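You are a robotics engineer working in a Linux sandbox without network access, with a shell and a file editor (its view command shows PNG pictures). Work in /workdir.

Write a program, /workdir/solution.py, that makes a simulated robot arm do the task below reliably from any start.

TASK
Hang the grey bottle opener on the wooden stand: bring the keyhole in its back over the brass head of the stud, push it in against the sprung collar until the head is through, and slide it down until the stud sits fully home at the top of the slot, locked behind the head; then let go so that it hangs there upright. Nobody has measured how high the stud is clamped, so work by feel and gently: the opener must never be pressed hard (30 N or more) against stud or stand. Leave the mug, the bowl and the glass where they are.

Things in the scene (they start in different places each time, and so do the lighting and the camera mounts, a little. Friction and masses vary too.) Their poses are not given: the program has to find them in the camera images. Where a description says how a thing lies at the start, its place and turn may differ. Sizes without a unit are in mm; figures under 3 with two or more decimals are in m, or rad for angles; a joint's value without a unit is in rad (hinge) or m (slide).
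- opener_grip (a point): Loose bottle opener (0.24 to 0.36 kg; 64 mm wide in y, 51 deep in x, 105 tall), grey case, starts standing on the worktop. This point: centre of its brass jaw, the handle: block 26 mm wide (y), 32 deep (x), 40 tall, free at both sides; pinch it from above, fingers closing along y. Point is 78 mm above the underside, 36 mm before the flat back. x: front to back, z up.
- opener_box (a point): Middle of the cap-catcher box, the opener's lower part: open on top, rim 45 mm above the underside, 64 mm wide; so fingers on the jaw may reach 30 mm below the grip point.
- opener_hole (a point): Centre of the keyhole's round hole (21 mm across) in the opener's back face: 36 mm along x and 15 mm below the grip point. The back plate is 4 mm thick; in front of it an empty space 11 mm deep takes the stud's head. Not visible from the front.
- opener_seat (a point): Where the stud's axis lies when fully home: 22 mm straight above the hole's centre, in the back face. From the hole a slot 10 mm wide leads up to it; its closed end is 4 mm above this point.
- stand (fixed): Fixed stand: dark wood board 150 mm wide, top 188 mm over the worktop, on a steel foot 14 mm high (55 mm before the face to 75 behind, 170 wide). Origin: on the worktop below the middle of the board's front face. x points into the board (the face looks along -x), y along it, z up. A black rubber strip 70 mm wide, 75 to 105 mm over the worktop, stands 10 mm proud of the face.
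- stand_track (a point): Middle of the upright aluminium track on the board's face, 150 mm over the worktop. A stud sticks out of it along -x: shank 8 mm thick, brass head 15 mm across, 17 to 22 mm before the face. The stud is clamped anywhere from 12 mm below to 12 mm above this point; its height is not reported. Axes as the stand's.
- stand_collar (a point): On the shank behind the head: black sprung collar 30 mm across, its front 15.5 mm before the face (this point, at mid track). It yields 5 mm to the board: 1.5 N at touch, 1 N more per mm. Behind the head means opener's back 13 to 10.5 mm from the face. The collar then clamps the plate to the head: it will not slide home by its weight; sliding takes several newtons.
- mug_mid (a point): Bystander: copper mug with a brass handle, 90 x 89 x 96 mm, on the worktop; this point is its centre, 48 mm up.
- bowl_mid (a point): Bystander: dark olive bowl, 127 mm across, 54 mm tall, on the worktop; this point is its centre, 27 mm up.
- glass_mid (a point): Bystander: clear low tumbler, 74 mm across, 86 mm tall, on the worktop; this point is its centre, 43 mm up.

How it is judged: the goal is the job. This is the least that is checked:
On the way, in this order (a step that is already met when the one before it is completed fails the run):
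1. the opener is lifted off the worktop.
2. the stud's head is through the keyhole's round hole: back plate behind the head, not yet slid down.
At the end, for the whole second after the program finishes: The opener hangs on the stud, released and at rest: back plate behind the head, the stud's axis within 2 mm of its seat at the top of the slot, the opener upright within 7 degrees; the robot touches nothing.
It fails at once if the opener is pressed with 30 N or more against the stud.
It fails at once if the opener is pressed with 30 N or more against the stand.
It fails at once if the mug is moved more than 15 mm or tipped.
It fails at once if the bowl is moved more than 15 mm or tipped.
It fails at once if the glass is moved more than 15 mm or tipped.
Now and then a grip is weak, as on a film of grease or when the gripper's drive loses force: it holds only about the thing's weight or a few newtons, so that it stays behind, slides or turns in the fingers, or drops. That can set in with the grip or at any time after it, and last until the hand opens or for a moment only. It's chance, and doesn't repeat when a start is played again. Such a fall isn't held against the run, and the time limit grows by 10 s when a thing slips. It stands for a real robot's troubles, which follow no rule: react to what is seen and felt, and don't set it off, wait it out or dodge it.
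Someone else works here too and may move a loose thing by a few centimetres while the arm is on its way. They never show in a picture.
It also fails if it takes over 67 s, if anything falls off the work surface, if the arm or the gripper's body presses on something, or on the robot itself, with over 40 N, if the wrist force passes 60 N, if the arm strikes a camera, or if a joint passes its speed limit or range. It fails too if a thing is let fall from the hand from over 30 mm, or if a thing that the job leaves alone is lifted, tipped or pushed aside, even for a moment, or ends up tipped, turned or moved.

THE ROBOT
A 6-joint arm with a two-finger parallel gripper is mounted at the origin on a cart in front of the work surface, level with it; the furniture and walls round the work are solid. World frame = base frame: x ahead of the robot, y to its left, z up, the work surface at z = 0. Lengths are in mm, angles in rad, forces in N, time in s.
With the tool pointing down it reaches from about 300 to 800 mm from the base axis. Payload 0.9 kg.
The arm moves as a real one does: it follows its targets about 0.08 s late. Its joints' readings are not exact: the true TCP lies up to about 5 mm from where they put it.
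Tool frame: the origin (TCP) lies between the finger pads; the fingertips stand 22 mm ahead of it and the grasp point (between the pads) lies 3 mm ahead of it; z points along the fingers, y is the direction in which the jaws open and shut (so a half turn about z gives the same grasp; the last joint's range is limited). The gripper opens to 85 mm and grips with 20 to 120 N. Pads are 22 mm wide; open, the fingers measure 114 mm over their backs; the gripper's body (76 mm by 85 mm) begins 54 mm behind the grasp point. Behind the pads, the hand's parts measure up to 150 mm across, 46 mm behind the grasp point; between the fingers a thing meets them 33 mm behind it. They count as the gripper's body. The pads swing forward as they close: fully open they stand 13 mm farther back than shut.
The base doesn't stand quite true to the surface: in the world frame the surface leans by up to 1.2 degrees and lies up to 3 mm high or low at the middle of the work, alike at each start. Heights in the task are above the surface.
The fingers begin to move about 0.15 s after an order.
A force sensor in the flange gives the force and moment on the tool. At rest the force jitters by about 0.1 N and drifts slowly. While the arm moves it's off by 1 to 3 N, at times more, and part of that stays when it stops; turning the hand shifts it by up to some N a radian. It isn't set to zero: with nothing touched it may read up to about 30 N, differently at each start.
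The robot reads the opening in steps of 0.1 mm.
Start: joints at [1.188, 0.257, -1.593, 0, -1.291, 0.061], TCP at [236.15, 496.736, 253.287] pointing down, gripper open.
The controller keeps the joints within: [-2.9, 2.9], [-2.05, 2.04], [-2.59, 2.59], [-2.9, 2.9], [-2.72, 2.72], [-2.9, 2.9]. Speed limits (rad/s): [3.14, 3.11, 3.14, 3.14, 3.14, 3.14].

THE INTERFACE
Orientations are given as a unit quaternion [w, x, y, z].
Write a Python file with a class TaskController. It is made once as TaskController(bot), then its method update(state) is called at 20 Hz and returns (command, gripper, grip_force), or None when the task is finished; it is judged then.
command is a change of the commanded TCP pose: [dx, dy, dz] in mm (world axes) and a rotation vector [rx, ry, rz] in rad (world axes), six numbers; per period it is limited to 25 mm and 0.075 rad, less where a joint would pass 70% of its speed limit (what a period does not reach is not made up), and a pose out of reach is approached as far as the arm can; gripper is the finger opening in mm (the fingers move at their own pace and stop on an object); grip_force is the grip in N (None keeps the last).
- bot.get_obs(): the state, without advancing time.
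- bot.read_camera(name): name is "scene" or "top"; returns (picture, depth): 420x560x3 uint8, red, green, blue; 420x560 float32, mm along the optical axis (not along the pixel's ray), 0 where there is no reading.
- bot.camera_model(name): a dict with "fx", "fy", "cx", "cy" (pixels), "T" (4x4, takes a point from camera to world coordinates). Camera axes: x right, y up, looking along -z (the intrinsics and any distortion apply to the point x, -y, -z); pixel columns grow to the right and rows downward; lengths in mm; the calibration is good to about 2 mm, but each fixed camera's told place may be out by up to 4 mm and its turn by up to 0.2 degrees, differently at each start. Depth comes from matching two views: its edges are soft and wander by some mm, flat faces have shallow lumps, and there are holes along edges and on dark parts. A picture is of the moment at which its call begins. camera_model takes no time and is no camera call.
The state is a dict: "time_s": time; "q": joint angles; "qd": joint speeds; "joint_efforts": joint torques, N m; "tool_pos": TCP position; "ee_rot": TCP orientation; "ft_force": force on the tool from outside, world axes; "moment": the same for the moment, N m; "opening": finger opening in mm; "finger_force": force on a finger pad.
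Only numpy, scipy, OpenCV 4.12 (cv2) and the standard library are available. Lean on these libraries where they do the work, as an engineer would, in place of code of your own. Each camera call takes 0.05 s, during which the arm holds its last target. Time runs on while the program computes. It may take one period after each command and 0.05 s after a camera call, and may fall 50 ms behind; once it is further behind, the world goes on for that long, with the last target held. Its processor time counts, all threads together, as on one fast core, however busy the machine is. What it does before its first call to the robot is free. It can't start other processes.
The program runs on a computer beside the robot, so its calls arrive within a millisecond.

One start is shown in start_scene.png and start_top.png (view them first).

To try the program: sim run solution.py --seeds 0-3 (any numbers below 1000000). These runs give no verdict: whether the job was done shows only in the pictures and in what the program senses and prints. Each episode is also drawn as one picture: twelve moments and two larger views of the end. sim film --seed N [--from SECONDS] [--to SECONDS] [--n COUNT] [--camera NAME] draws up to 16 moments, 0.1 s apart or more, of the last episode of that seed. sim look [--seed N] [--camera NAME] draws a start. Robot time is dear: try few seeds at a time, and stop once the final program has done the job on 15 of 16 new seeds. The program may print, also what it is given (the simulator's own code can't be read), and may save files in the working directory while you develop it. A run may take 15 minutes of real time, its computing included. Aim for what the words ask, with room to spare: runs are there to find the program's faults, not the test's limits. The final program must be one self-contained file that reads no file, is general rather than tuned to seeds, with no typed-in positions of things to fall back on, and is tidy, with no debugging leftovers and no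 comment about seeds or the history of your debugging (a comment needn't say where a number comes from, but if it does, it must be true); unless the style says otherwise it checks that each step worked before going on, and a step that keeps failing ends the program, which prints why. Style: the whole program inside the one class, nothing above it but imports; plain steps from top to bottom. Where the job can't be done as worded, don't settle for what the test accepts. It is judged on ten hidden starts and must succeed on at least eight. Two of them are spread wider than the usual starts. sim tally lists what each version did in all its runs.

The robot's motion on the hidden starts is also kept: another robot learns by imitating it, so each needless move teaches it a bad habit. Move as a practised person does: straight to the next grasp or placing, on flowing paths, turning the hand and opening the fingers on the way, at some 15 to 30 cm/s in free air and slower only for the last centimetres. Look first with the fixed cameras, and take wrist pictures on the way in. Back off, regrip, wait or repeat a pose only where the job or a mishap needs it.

View /workdir/start_scene.png

View /workdir/start_top.png

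```bash
cd /workdir; ls -la; sim --help; nproc; python3 -V
```

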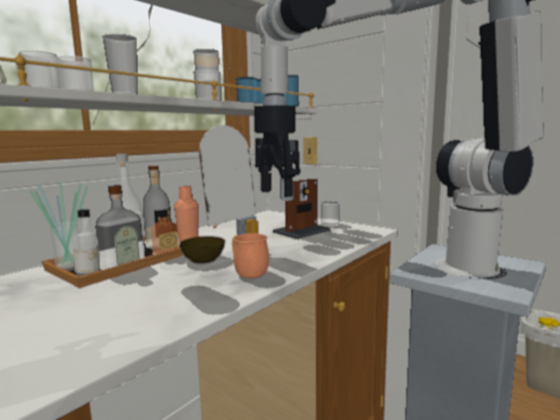

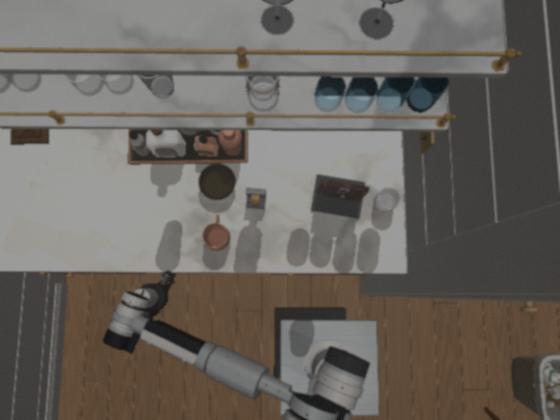

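```text
total 564
drwxr-xr-x  3 agent agent   4096 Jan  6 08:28 .
drwxr-xr-x 23 root  root    4096 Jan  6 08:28 ..
drwxr-xr-x  2 agent agent   4096 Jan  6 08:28 pics
-rw-r--r--  1 agent agent 258070 Jan  1  1970 start_scene.png
-rw-r--r--  1 agent agent 302395 Jan  1  1970 start_top.png
usage: sim [-h] {run,look,film,tally} ...

positional arguments:
  {run,look,film,tally}

options:
  -h, --help            show this help message and exit
4
Python 3.13.15
```

```bash
cd /workdir; for c in run look film tally; do sim $c --help; done; ls pics; python3 -c "import matplotlib; print(matplotlib.__version__)"; pip list 2>/dev/null
mkdir -p data; cat > grab.py <<'E'
import numpy as np, pickle, time, os
class TaskController:
    def __init__(s,bot):
        s.bot=bot
        d={'obs':bot.get_obs()}
        for c in('scene','top'):
            d[c]=[bot.read_camera(c) for _ in range(3)]
            d[c+'_m']=bot.camera_model(c)
        fn='/workdir/data/g_%d.pkl'%(time.time_ns())
        pickle.dump(d,open(fn,'wb'))
        print(fn,d['obs'],d['scene_m'],d['top_m'])
    def update(s,st): return None
E
sim run grab.py --seeds 0-3
```

```text
usage: sim run [-h] [--seeds SEEDS] [--film] program

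positional arguments:
  program

options:
  -h, --help     show this help message and exit
  --seeds SEEDS
  --film
usage: sim look [-h] [--seed SEED] [--camera CAMERA]

options:
  -h, --help       show this help message and exit
  --seed SEED
  --camera CAMERA
usage: sim film [-h] [--seed SEED] [--from START] [--to STOP] [--n N]
                [--camera CAMERA]

options:
  -h, --help       show this help message and exit
  --seed SEED
  --from START
  --to STOP
  --n N
  --camera CAMERA
usage: sim tally [-h] [program]

positional arguments:
  program

options:
  -h, --help  show this help message and exit
seed 0: ran (1.6 s)
  peaks (forces smoothed over 0.04 s; joint_speed as a share of its limit): {'wrist_N': 0.07, 'joint_speed': 0.0}
  printed:
    /workdir/data/g_1799224274149100321.pkl {'time_s': 0.0, 'q': array([ 1.18758488e+00,  2.57656139e-01, -1.59393825e+00,  6.92337417e-05,
           -1.29109799e+00,  6.05816691e-02]), 'qd': array([ 1.68738475e-03, -8.56900159e-04, -2.65703846e-03, -1.13131722e-03,
           -2.17890293e-03, -6.64834486e-05]), 'joint_efforts': array([ 3.01811384e-01, -2.07327141e+01,  1.66747344e+01, -5.62125419e-01,
           -1.50619475e-02,  3.65079883e-03]), 'tool_pos': array([236.03805208, 496.48693562, 252.74999661]), 'ee_rot': array([ 2.94317779e-04,  8.45394903e-01,  5.34141512e-01, -4.65651254e-04]), 'ft_force': array([  8.07700614,  15.45426122, -25.88143762]), 'moment': array([ 0.36180707, -0.46213606, -0.16147245]), 'finger_force': 0.0, 'opening': 85.41} {'fx': 376.1414167057418, 'fy': 376.1414167057418, 'cx': 283.38114354601237, 'cy': 207.13213259867905, 'T': array([[-7.71600452e-01,  1.03109440e-01, -6.27695137e-01,
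            -2.39693127e+02],
           [-6.34802252e-01, -1.87996995e-01,  7.49455289e-01,
             9.98722130e+02],
           [-4.07288839e-02,  9.76742327e-01,  2.10512671e-01,
             3.41644720e+02],
           [ 0.00000000e+00,  0.00000000e+00,  0.00000000e+00,
             1.00000000e+00]])} {'fx': 494.3126742225333, 'fy': 494.3126742225333, 'cx': 275.85182828020737, 'cy': 211.71440197715353, 'T': array([[ 4.04375104e-03,  9.85276344e-01, -1.70921543e-01,
             2.23816795e+02],
           [-9.99988794e-01,  3.56347621e-03, -3.11661655e-03,
             1.84673247e+02],
           [-2.46165371e-03,  1.70932230e-01,  9.85279713e-01,
             1.67707835e+03],
           [ 0.00000000e+00,  0.00000000e+00,  0.00000000e+00,
             1.00000000e+00]])}
seed 1: ran (1.6 s)
  peaks (forces smoothed over 0.04 s; joint_speed as a share of its limit): {'wrist_N': 0.07, 'joint_speed': 0.0}
  printed:
    /workdir/data/g_1799224274229233099.pkl {'time_s': 0.0, 'q': array([ 1.18759343e+00,  2.57663975e-01, -1.59395018e+00,  6.07219141e-05,
           -1.29109557e+00,  6.06042876e-02]), 'qd': array([-3.79336012e-04,  5.99993841e-04, -2.21624255e-03, -1.18534359e-05,
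            3.57213585e-03,  2.54124354e-03]), 'joint_efforts': array([ 3.03784906e-01, -2.07446479e+01,  1.66792387e+01, -5.60773894e-01,
           -5.00531485e-03,  8.48538980e-03]), 'tool_pos': array([236.03437535, 496.48411018, 252.74077213]), 'ee_rot': array([ 3.02712401e-04,  8.45398027e-01,  5.34136558e-01, -4.70294939e-04]), 'ft_force': array([  2.28212671, -14.78272513,  -6.67522038]), 'moment': array([-0.1430834 ,  0.07253601, -0.18715583]), 'finger_force': 0.0, 'opening': 85.41} {'fx': 376.1414167057418, 'fy': 376.1414167057418, 'cx': 283.38114354601237, 'cy': 207.13213259867905, 'T': array([[-7.52252910e-01,  1.28855223e-01, -6.46151600e-01,
            -2.24459591e+02],
           [-6.58604642e-01, -1.75120249e-01,  7.31828412e-01,
             1.01650105e+03],
           [-1.88543162e-02,  9.76078496e-01,  2.16599365e-01,
             3.46543713e+02],
           [ 0.00000000e+00,  0.00000000e+00,  0.00000000e+00,
             1.00000000e+00]])} {'fx': 494.3126742225333, 'fy': 494.3126742225333, 'cx': 275.85182828020737, 'cy': 211.71440197715353, 'T': array([[-1.92391997e-02,  9.88403686e-01, -1.50625383e-01,
             2.26110889e+02],
           [-9.99814086e-01, -1.92129011e-02,  1.63000863e-03,
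             1.73240988e+02],
           [-1.28284405e-03,  1.50628740e-01,  9.88589570e-01,
             1.67416485e+03],
           [ 0.00000000e+00,  0.00000000e+00,  0.00000000e+00,
             1.00000000e+00]])}
seed 2: ran (1.6 s)
  peaks (forces smoothed over 0.04 s; joint_speed as a share of its limit): {'wrist_N': 0.07, 'joint_speed': 0.0}
  printed:
    /workdir/data/g_1799224274190036201.pkl {'time_s': 0.0, 'q': array([ 1.18760494e+00,  2.57664268e-01, -1.59394468e+00,  6.84363149e-05,
           -1.29110487e+00,  6.06111480e-02]), 'qd': array([-0.00075203, -0.00126597,  0.0022364 ,  0.00119084,  0.002124  ,
           -0.00226405]), 'joint_efforts': array([ 3.01844077e-01, -2.07526700e+01,  1.66743787e+01, -5.62306845e-01,
           -1.42361631e-02, -6.54504606e-03]), 'tool_pos': array([236.02651349, 496.48716927, 252.74271804]), 'ee_rot': array([ 3.00905650e-04,  8.45397354e-01,  5.34137621e-01, -4.74120393e-04]), 'ft_force': array([ -0.60452041,  -5.59225396, -22.22398391]), 'moment': array([ 0.21969172,  0.2891235 , -0.0765692 ]), 'finger_force': 0.0, 'opening': 85.41} {'fx': 376.1414167057418, 'fy': 376.1414167057418, 'cx': 283.38114354601237, 'cy': 207.13213259867905, 'T': array([[-7.59515218e-01,  1.35166842e-01, -6.36291253e-01,
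            -2.43877969e+02],
           [-6.50388174e-01, -1.75064342e-01,  7.39153367e-01,
             9.96762427e+02],
           [-1.14828833e-02,  9.75234536e-01,  2.20874948e-01,
             3.52148340e+02],
           [ 0.00000000e+00,  0.00000000e+00,  0.00000000e+00,
             1.00000000e+00]])} {'fx': 494.3126742225333, 'fy': 494.3126742225333, 'cx': 275.85182828020737, 'cy': 211.71440197715353, 'T': array([[-2.86870836e-02,  9.85547520e-01, -1.66952502e-01,
             2.10225269e+02],
           [-9.99520865e-01, -3.02242842e-02, -6.67333336e-03,
             1.66551504e+02],
           [-1.16229070e-02,  1.66681070e-01,  9.85942356e-01,
             1.70052970e+03],
           [ 0.00000000e+00,  0.00000000e+00,  0.00000000e+00,
             1.00000000e+00]])}
seed 3: ran (1.6 s)
  peaks (forces smoothed over 0.04 s; joint_speed as a share of its limit): {'wrist_N': 0.07, 'joint_speed': 0.0}
  printed:
    /workdir/data/g_1799224274201994749.pkl {'time_s': 0.0, 'q': array([ 1.18759665e+00,  2.57662729e-01, -1.59395322e+00,  6.74645264e-05,
           -1.29108406e+00,  6.05997819e-02]), 'qd': array([-0.00124422,  0.00156641,  0.00066294,  0.00178576, -0.00027732,
           -0.00156221]), 'joint_efforts': array([ 2.94227082e-01, -2.07661479e+01,  1.66723285e+01, -5.52096739e-01,
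           -9.94163368e-03, -1.29458785e-03]), 'tool_pos': array([236.03179588, 496.48738645, 252.73980369]), 'ee_rot': array([ 2.97244874e-04,  8.45396465e-01,  5.34139035e-01, -4.68246946e-04]), 'ft_force': array([7.30961557, 0.01796995, 0.77513263]), 'moment': array([-0.00631706, -0.09527238, -0.03931029]), 'finger_force': 0.0, 'opening': 85.41} {'fx': 376.1414167057418, 'fy': 376.1414167057418, 'cx': 283.38114354601237, 'cy': 207.13213259867905, 'T': array([[-7.52784905e-01,  1.44629766e-01, -6.42181530e-01,
            -2.35040019e+02],
           [-6.58214594e-01, -1.53123468e-01,  7.37093449e-01,
             1.00796758e+03],
           [ 8.27258964e-03,  9.77566077e-01,  2.10466458e-01,
             3.56454247e+02],
           [ 0.00000000e+00,  0.00000000e+00,  0.00000000e+00,
             1.00000000e+00]])} {'fx': 494.3126742225333, 'fy': 494.3126742225333, 'cx': 275.85182828020737, 'cy': 211.71440197715353, 'T': array([[-1.23632562e-02,  9.87590758e-01, -1.56561951e-01,
             2.25777620e+02],
           [-9.99880488e-01, -1.36637029e-02, -7.23271531e-03,
             1.66021687e+02],
           [-9.28217877e-03,  1.56453820e-01,  9.87641657e-01,
             1.69610278e+03],
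           [ 0.00000000e+00,  0.00000000e+00,  0.00000000e+00,
             1.00000000e+00]])}
4 run
Traceback (most recent call last):
  File "<string>", line 1, in <module>
    import matplotlib; print(matplotlib.__version__)
    ^^^^^^^^^^^^^^^^^
ModuleNotFoundError: No module named 'matplotlib'
```

```bash
cd /workdir; rm data/*; sed -i "s/print(fn.*/print(fn)/" grab.py; sim run grab.py --seeds 0-15 > log.txt; python3 - <<'E'
import re,os
t=open('log.txt').read()
for s,f in re.findall(r'seed (\d+):.*?(/workdir/data/g_\d+.pkl)',t,re.S): os.rename(f,f'data/s{s}.pkl')
import pickle,cv2,numpy as np
A=[];B=[]
for s in range(16):
    d=pickle.load(open(f'data/s{s}.pkl','rb'))
    A.append(cv2.resize(d['top'][0][0][120:290,160:430,::-1],None,fx=1.8,fy=1.8,interpolation=cv2.INTER_CUBIC))
    B.append(cv2.resize(d['scene'][0][0][150:310,140:410,::-1],None,fx=1.8,fy=1.8,interpolation=cv2.INTER_CUBIC))
cv2.imwrite('a.png',np.vstack([np.hstack(A[i:i+4]) for i in range(0,16,4)]))
cv2.imwrite('b.png',np.vstack([np.hstack(B[i:i+4]) for i in range(0,16,4)]))
E
ls pics
```

View /workdir/a.png

View /workdir/b.png

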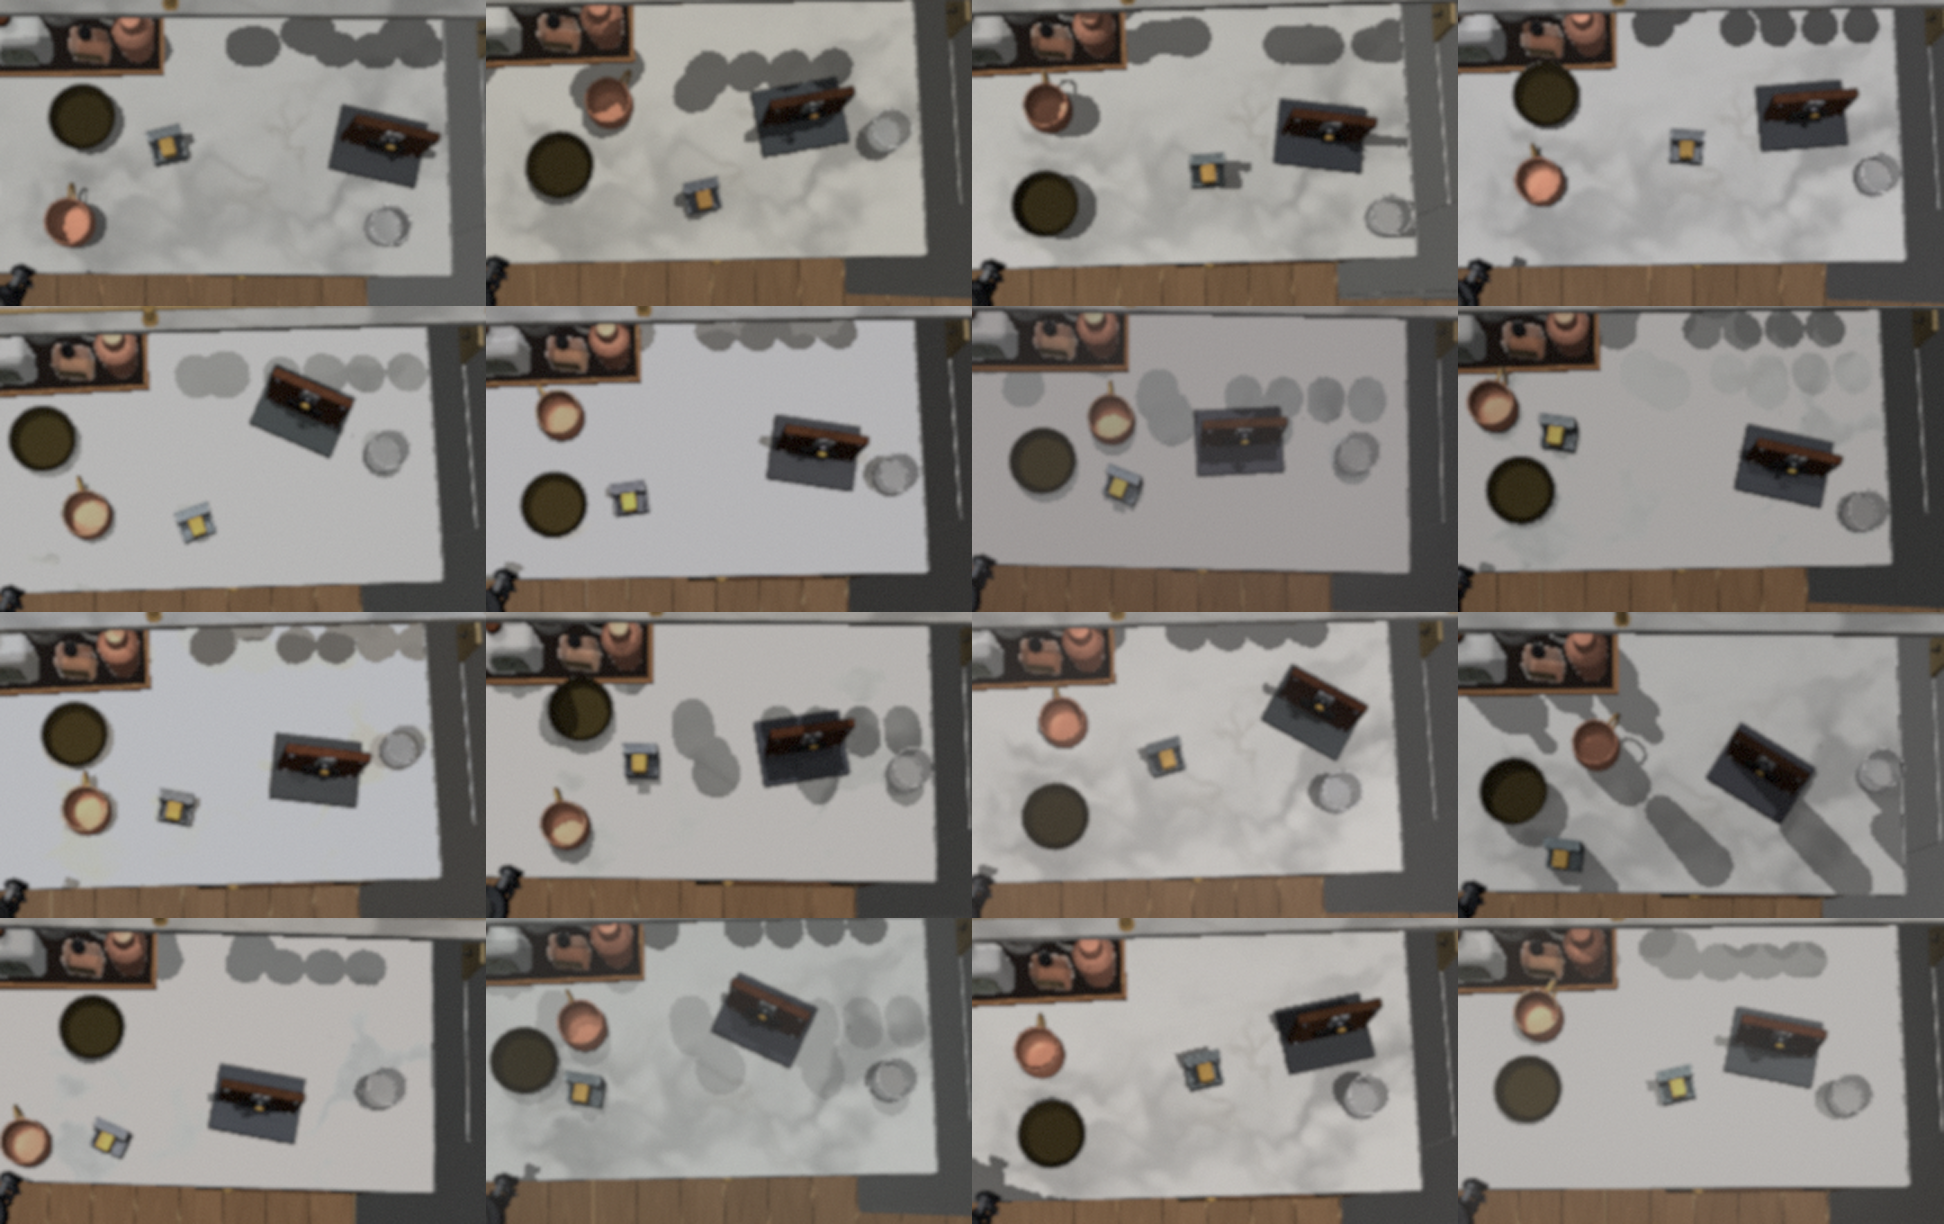

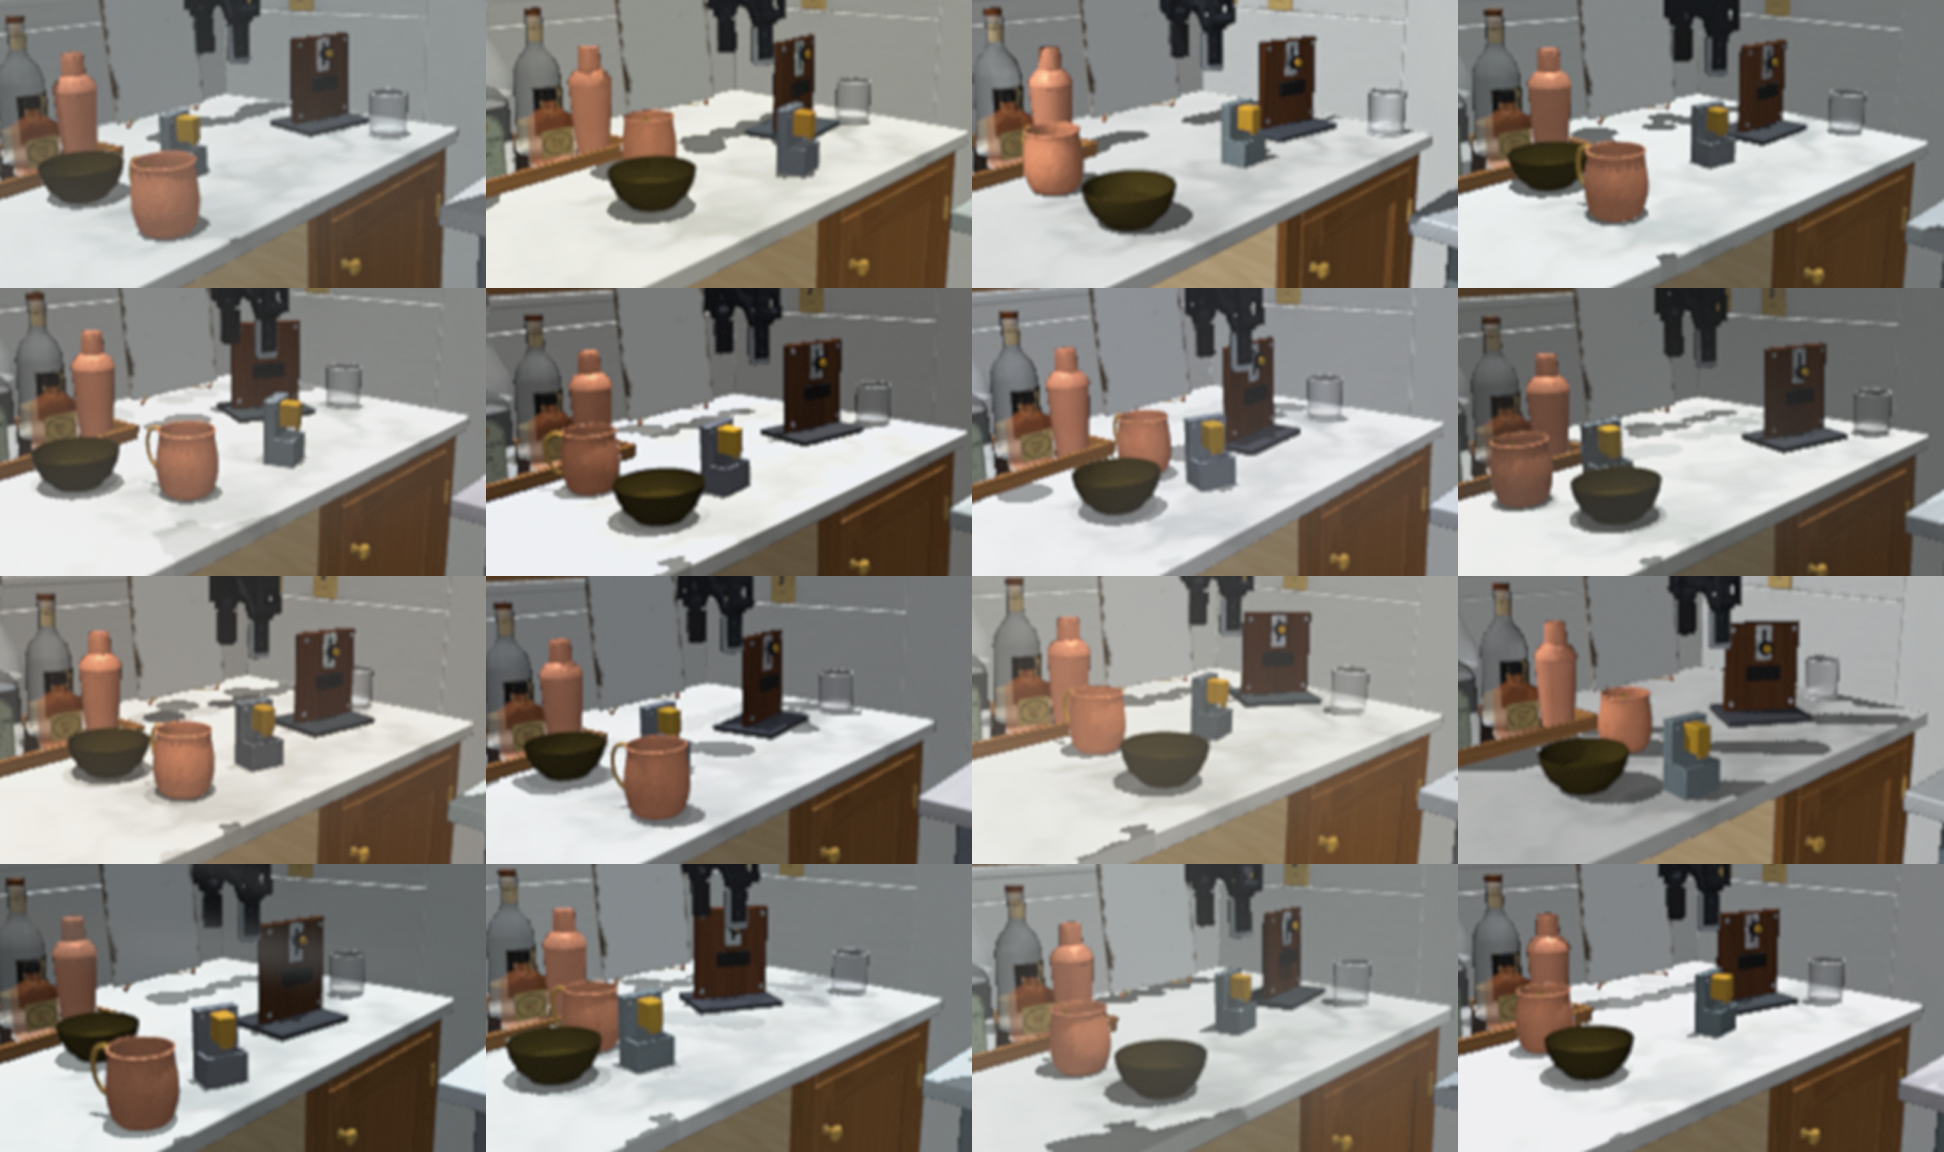

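```bash
cd /workdir; cat > u.py <<'E'
import pickle,cv2,numpy as np
def load(s): return pickle.load(open(f'data/s{s}.pkl','rb'))
def cloud(dep,m):
    v,u=np.mgrid[:420,:560]
    p=np.stack([(u-m['cx'])/m['fx']*dep,-(v-m['cy'])/m['fy']*dep,-dep],-1)
    return p@m['T'][:3,:3].T+m['T'][:3,3]
E
python3 - <<'E'
from u import *
rows=[]
for s in (0,6,11):
    d=load(s); r=[]
    for c,sl in(('top',np.s_[140:280,200:420]),('scene',np.s_[150:290,170:390])):
        im,dep=d[c][0]; P=cloud(dep,d[c+'_m'])
        z=cv2.applyColorMap(np.clip((P[...,2]+20)*255/220,0,255).astype('u1'),cv2.COLORMAP_TURBO); z[dep==0]=0
        r.append(np.vstack([cv2.resize(x[sl],None,fx=3,fy=3,interpolation=cv2.INTER_NEAREST) for x in(im[...,::-1],z)]))
        dd=d[c][1][1]-dep; ok=(dep>0)&(d[c][1][1]>0)
        print(s,c,'temporal',np.median(abs(dd[sl][ok[sl]])),np.std(d[c][1][0][sl].astype(float)-im[sl]), d[c+'_m'].keys())
    rows.append(np.vstack(r))
cv2.imwrite('a.png',np.hstack(rows))
E
```

View /workdir/a.png

```text
0 top temporal 4.366028 1.643134192313888 dict_keys(['fx', 'fy', 'cx', 'cy', 'T'])
0 scene temporal 2.8553467 0.7440390160856444 dict_keys(['fx', 'fy', 'cx', 'cy', 'T'])
6 top temporal 4.7218018 1.6032890240038742 dict_keys(['fx', 'fy', 'cx', 'cy', 'T'])
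6 scene temporal 2.940796 0.7421010336690755 dict_keys(['fx', 'fy', 'cx', 'cy', 'T'])
11 top temporal 4.3151855 1.7105081950504637 dict_keys(['fx', 'fy', 'cx', 'cy', 'T'])
11 scene temporal 2.8978271 0.8646273453206917 dict_keys(['fx', 'fy', 'cx', 'cy', 'T'])
```

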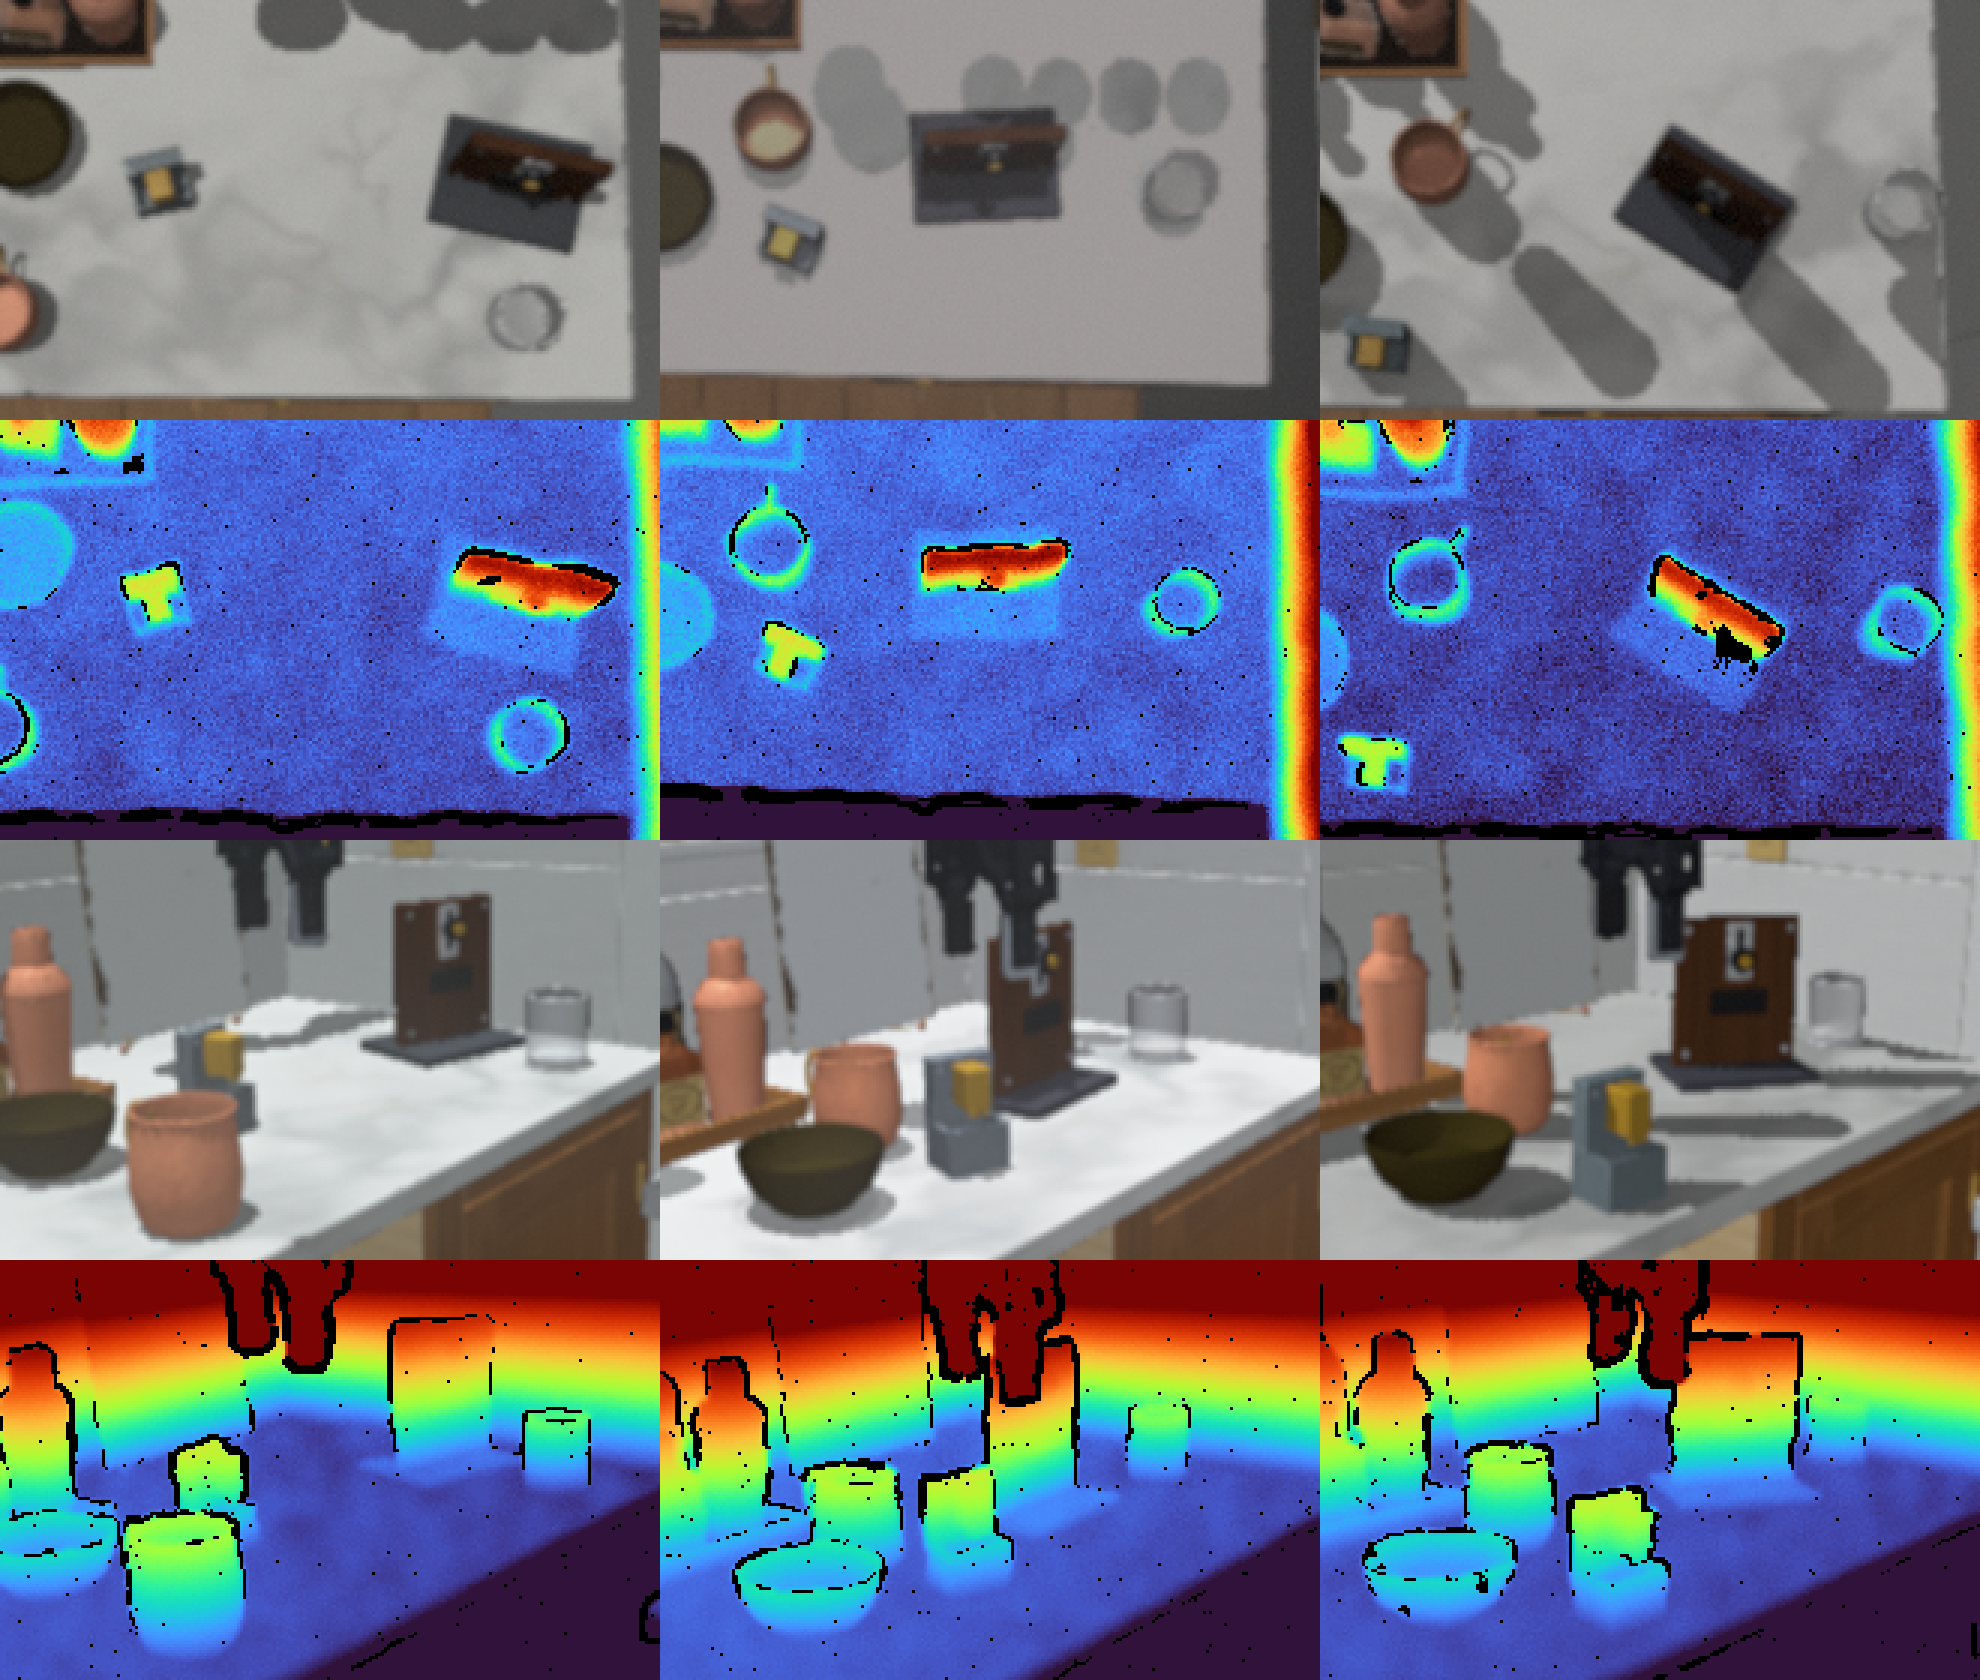

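```bash
cd /workdir; python3 - <<'E'
from u import *
np.set_printoptions(precision=2,suppress=True,linewidth=150)
R=[]
for s in range(16):
    d=load(s); o=[]
    for c in('top','scene'):
        dep=d[c][0][1]; P=cloud(dep,d[c+'_m'])
        Q=P[(dep>0)&(abs(P[...,2])<25)&(P[...,0]>340)&(P[...,0]<680)&(P[...,1]>-200)&(P[...,1]<500)]
        A=np.c_[Q[:,0]-500,Q[:,1]-100,np.ones(len(Q))];k=np.ones(len(Q),bool)
        for t in(12,9,8,8,8):
            w=np.linalg.lstsq(A[k],Q[k,2],rcond=None)[0];k=abs(A@w-Q[:,2])<t
        o+=[np.degrees(w[0]),np.degrees(w[1]),w[2]]
    R.append(o);print(s,np.array(o))
print(np.mean(R,0),np.std(R,0))
d=load(0);P=cloud(d['top'][0][1],d['top_m'])
for v in range(60,300,8): print(v,P[v,300])
d=load(0)
H=np.zeros((500,700),'f4')-100
for c in('top','scene'):
    P=cloud(d[c][0][1],d[c+'_m'])[d[c][0][1]>0]
    i=((1100-P[:,0])/3).astype(int);j=((1000-P[:,1])/3).astype(int);k=(i>=0)&(i<500)&(j>=0)&(j<700)&(P[:,2]<900)
    np.maximum.at(H,(i[k],j[k]),P[k,2])
im=cv2.applyColorMap(np.clip((H+100)/4,0,255).astype('u1'),cv2.COLORMAP_TURBO)
for x in range(0,1100,100): cv2.putText(im,str(x),(0,(1100-x)//3),0,.3,(255,255,255))
for y in range(-800,1000,200): cv2.putText(im,str(y),((1000-y)//3,490),0,.3,(255,255,255))
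g=np.hstack([cv2.resize(load(s)['top'][0][0][250:370,90:210,::-1],(350,350),interpolation=cv2.INTER_CUBIC) for s in(0,1)])
cv2.imwrite('a.png',cv2.resize(np.vstack([im,g]),None,fx=1.6,fy=1.6))
E
```

View /workdir/a.png

```text
0 [ 0.9   0.3   2.75  0.73  0.52 -2.61]
1 [ 0.84  0.23  2.01  0.89  0.51 -4.58]
2 [ 0.94  0.32  2.49  1.17  0.54 -7.42]
3 [1.08 0.1  7.25 1.06 0.13 0.99]
4 [ 0.87  0.23 -1.66  1.04  0.34 -0.55]
5 [ 0.73  0.23 -2.61  0.67  0.28 -0.81]
6 [0.99 0.23 5.63 1.29 0.32 2.02]
7 [ 1.06  0.29  4.95  0.84  0.29 -3.7 ]
8 [0.82 0.33 5.61 1.22 0.15 3.06]
9 [ 1.23  0.26 -1.82  1.13  0.4  -2.11]
10 [ 1.19  0.44 -3.69  1.09  0.23  0.24]
11 [ 0.7   0.32 -5.03  0.93  0.16 -1.28]
12 [ 0.91  0.42 -0.92  1.07  0.18  0.49]
13 [1.08 0.23 5.38 1.28 0.25 1.  ]
14 [ 1.07  0.29  6.35  0.98  0.38 -1.27]
15 [ 1.02  0.36 -4.78  1.11  0.44 -4.82]
[ 0.96  0.29  1.37  1.03  0.32 -1.34] [0.15 0.08 4.13 0.18 0.13 2.69]
60 [676.91 141.96 784.38]
68 [660.18 142.05 784.76]
76 [ 223.82  184.67 1677.08]
84 [776.56 126.48 454.9 ]
92 [754.75 126.53 453.85]
100 [732.71 126.61 453.58]
108 [709.84 126.81 455.7 ]
116 [672.27 128.86 497.01]
124 [667.63 126.81 451.84]
132 [796.39 106.32  15.2 ]
140 [768.59 106.24  10.82]
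148 [741.14 106.11   5.32]
156 [711.23 106.37   8.2 ]
164 [683.64 106.27   3.6 ]
172 [653.38 106.67   9.36]
180 [627.27 106.32  -0.62]
188 [598.03 106.6    2.63]
196 [569.61 106.75   3.16]
204 [542.83 106.54  -3.96]
212 [514.37 106.75  -1.84]
220 [485.39 107.19   5.01]
228 [458.69 107.    -1.62]
236 [431.74 106.88  -6.81]
244 [403.37 107.37   1.15]
252 [375.79 107.66   4.85]
260 [349.1  107.57   0.35]
268 [322.41 107.48  -4.15]
276 [ 223.82  184.67 1677.08]
284 [ 293.26   65.87 -918.01]
292 [ 252.09   66.62 -905.54]
```

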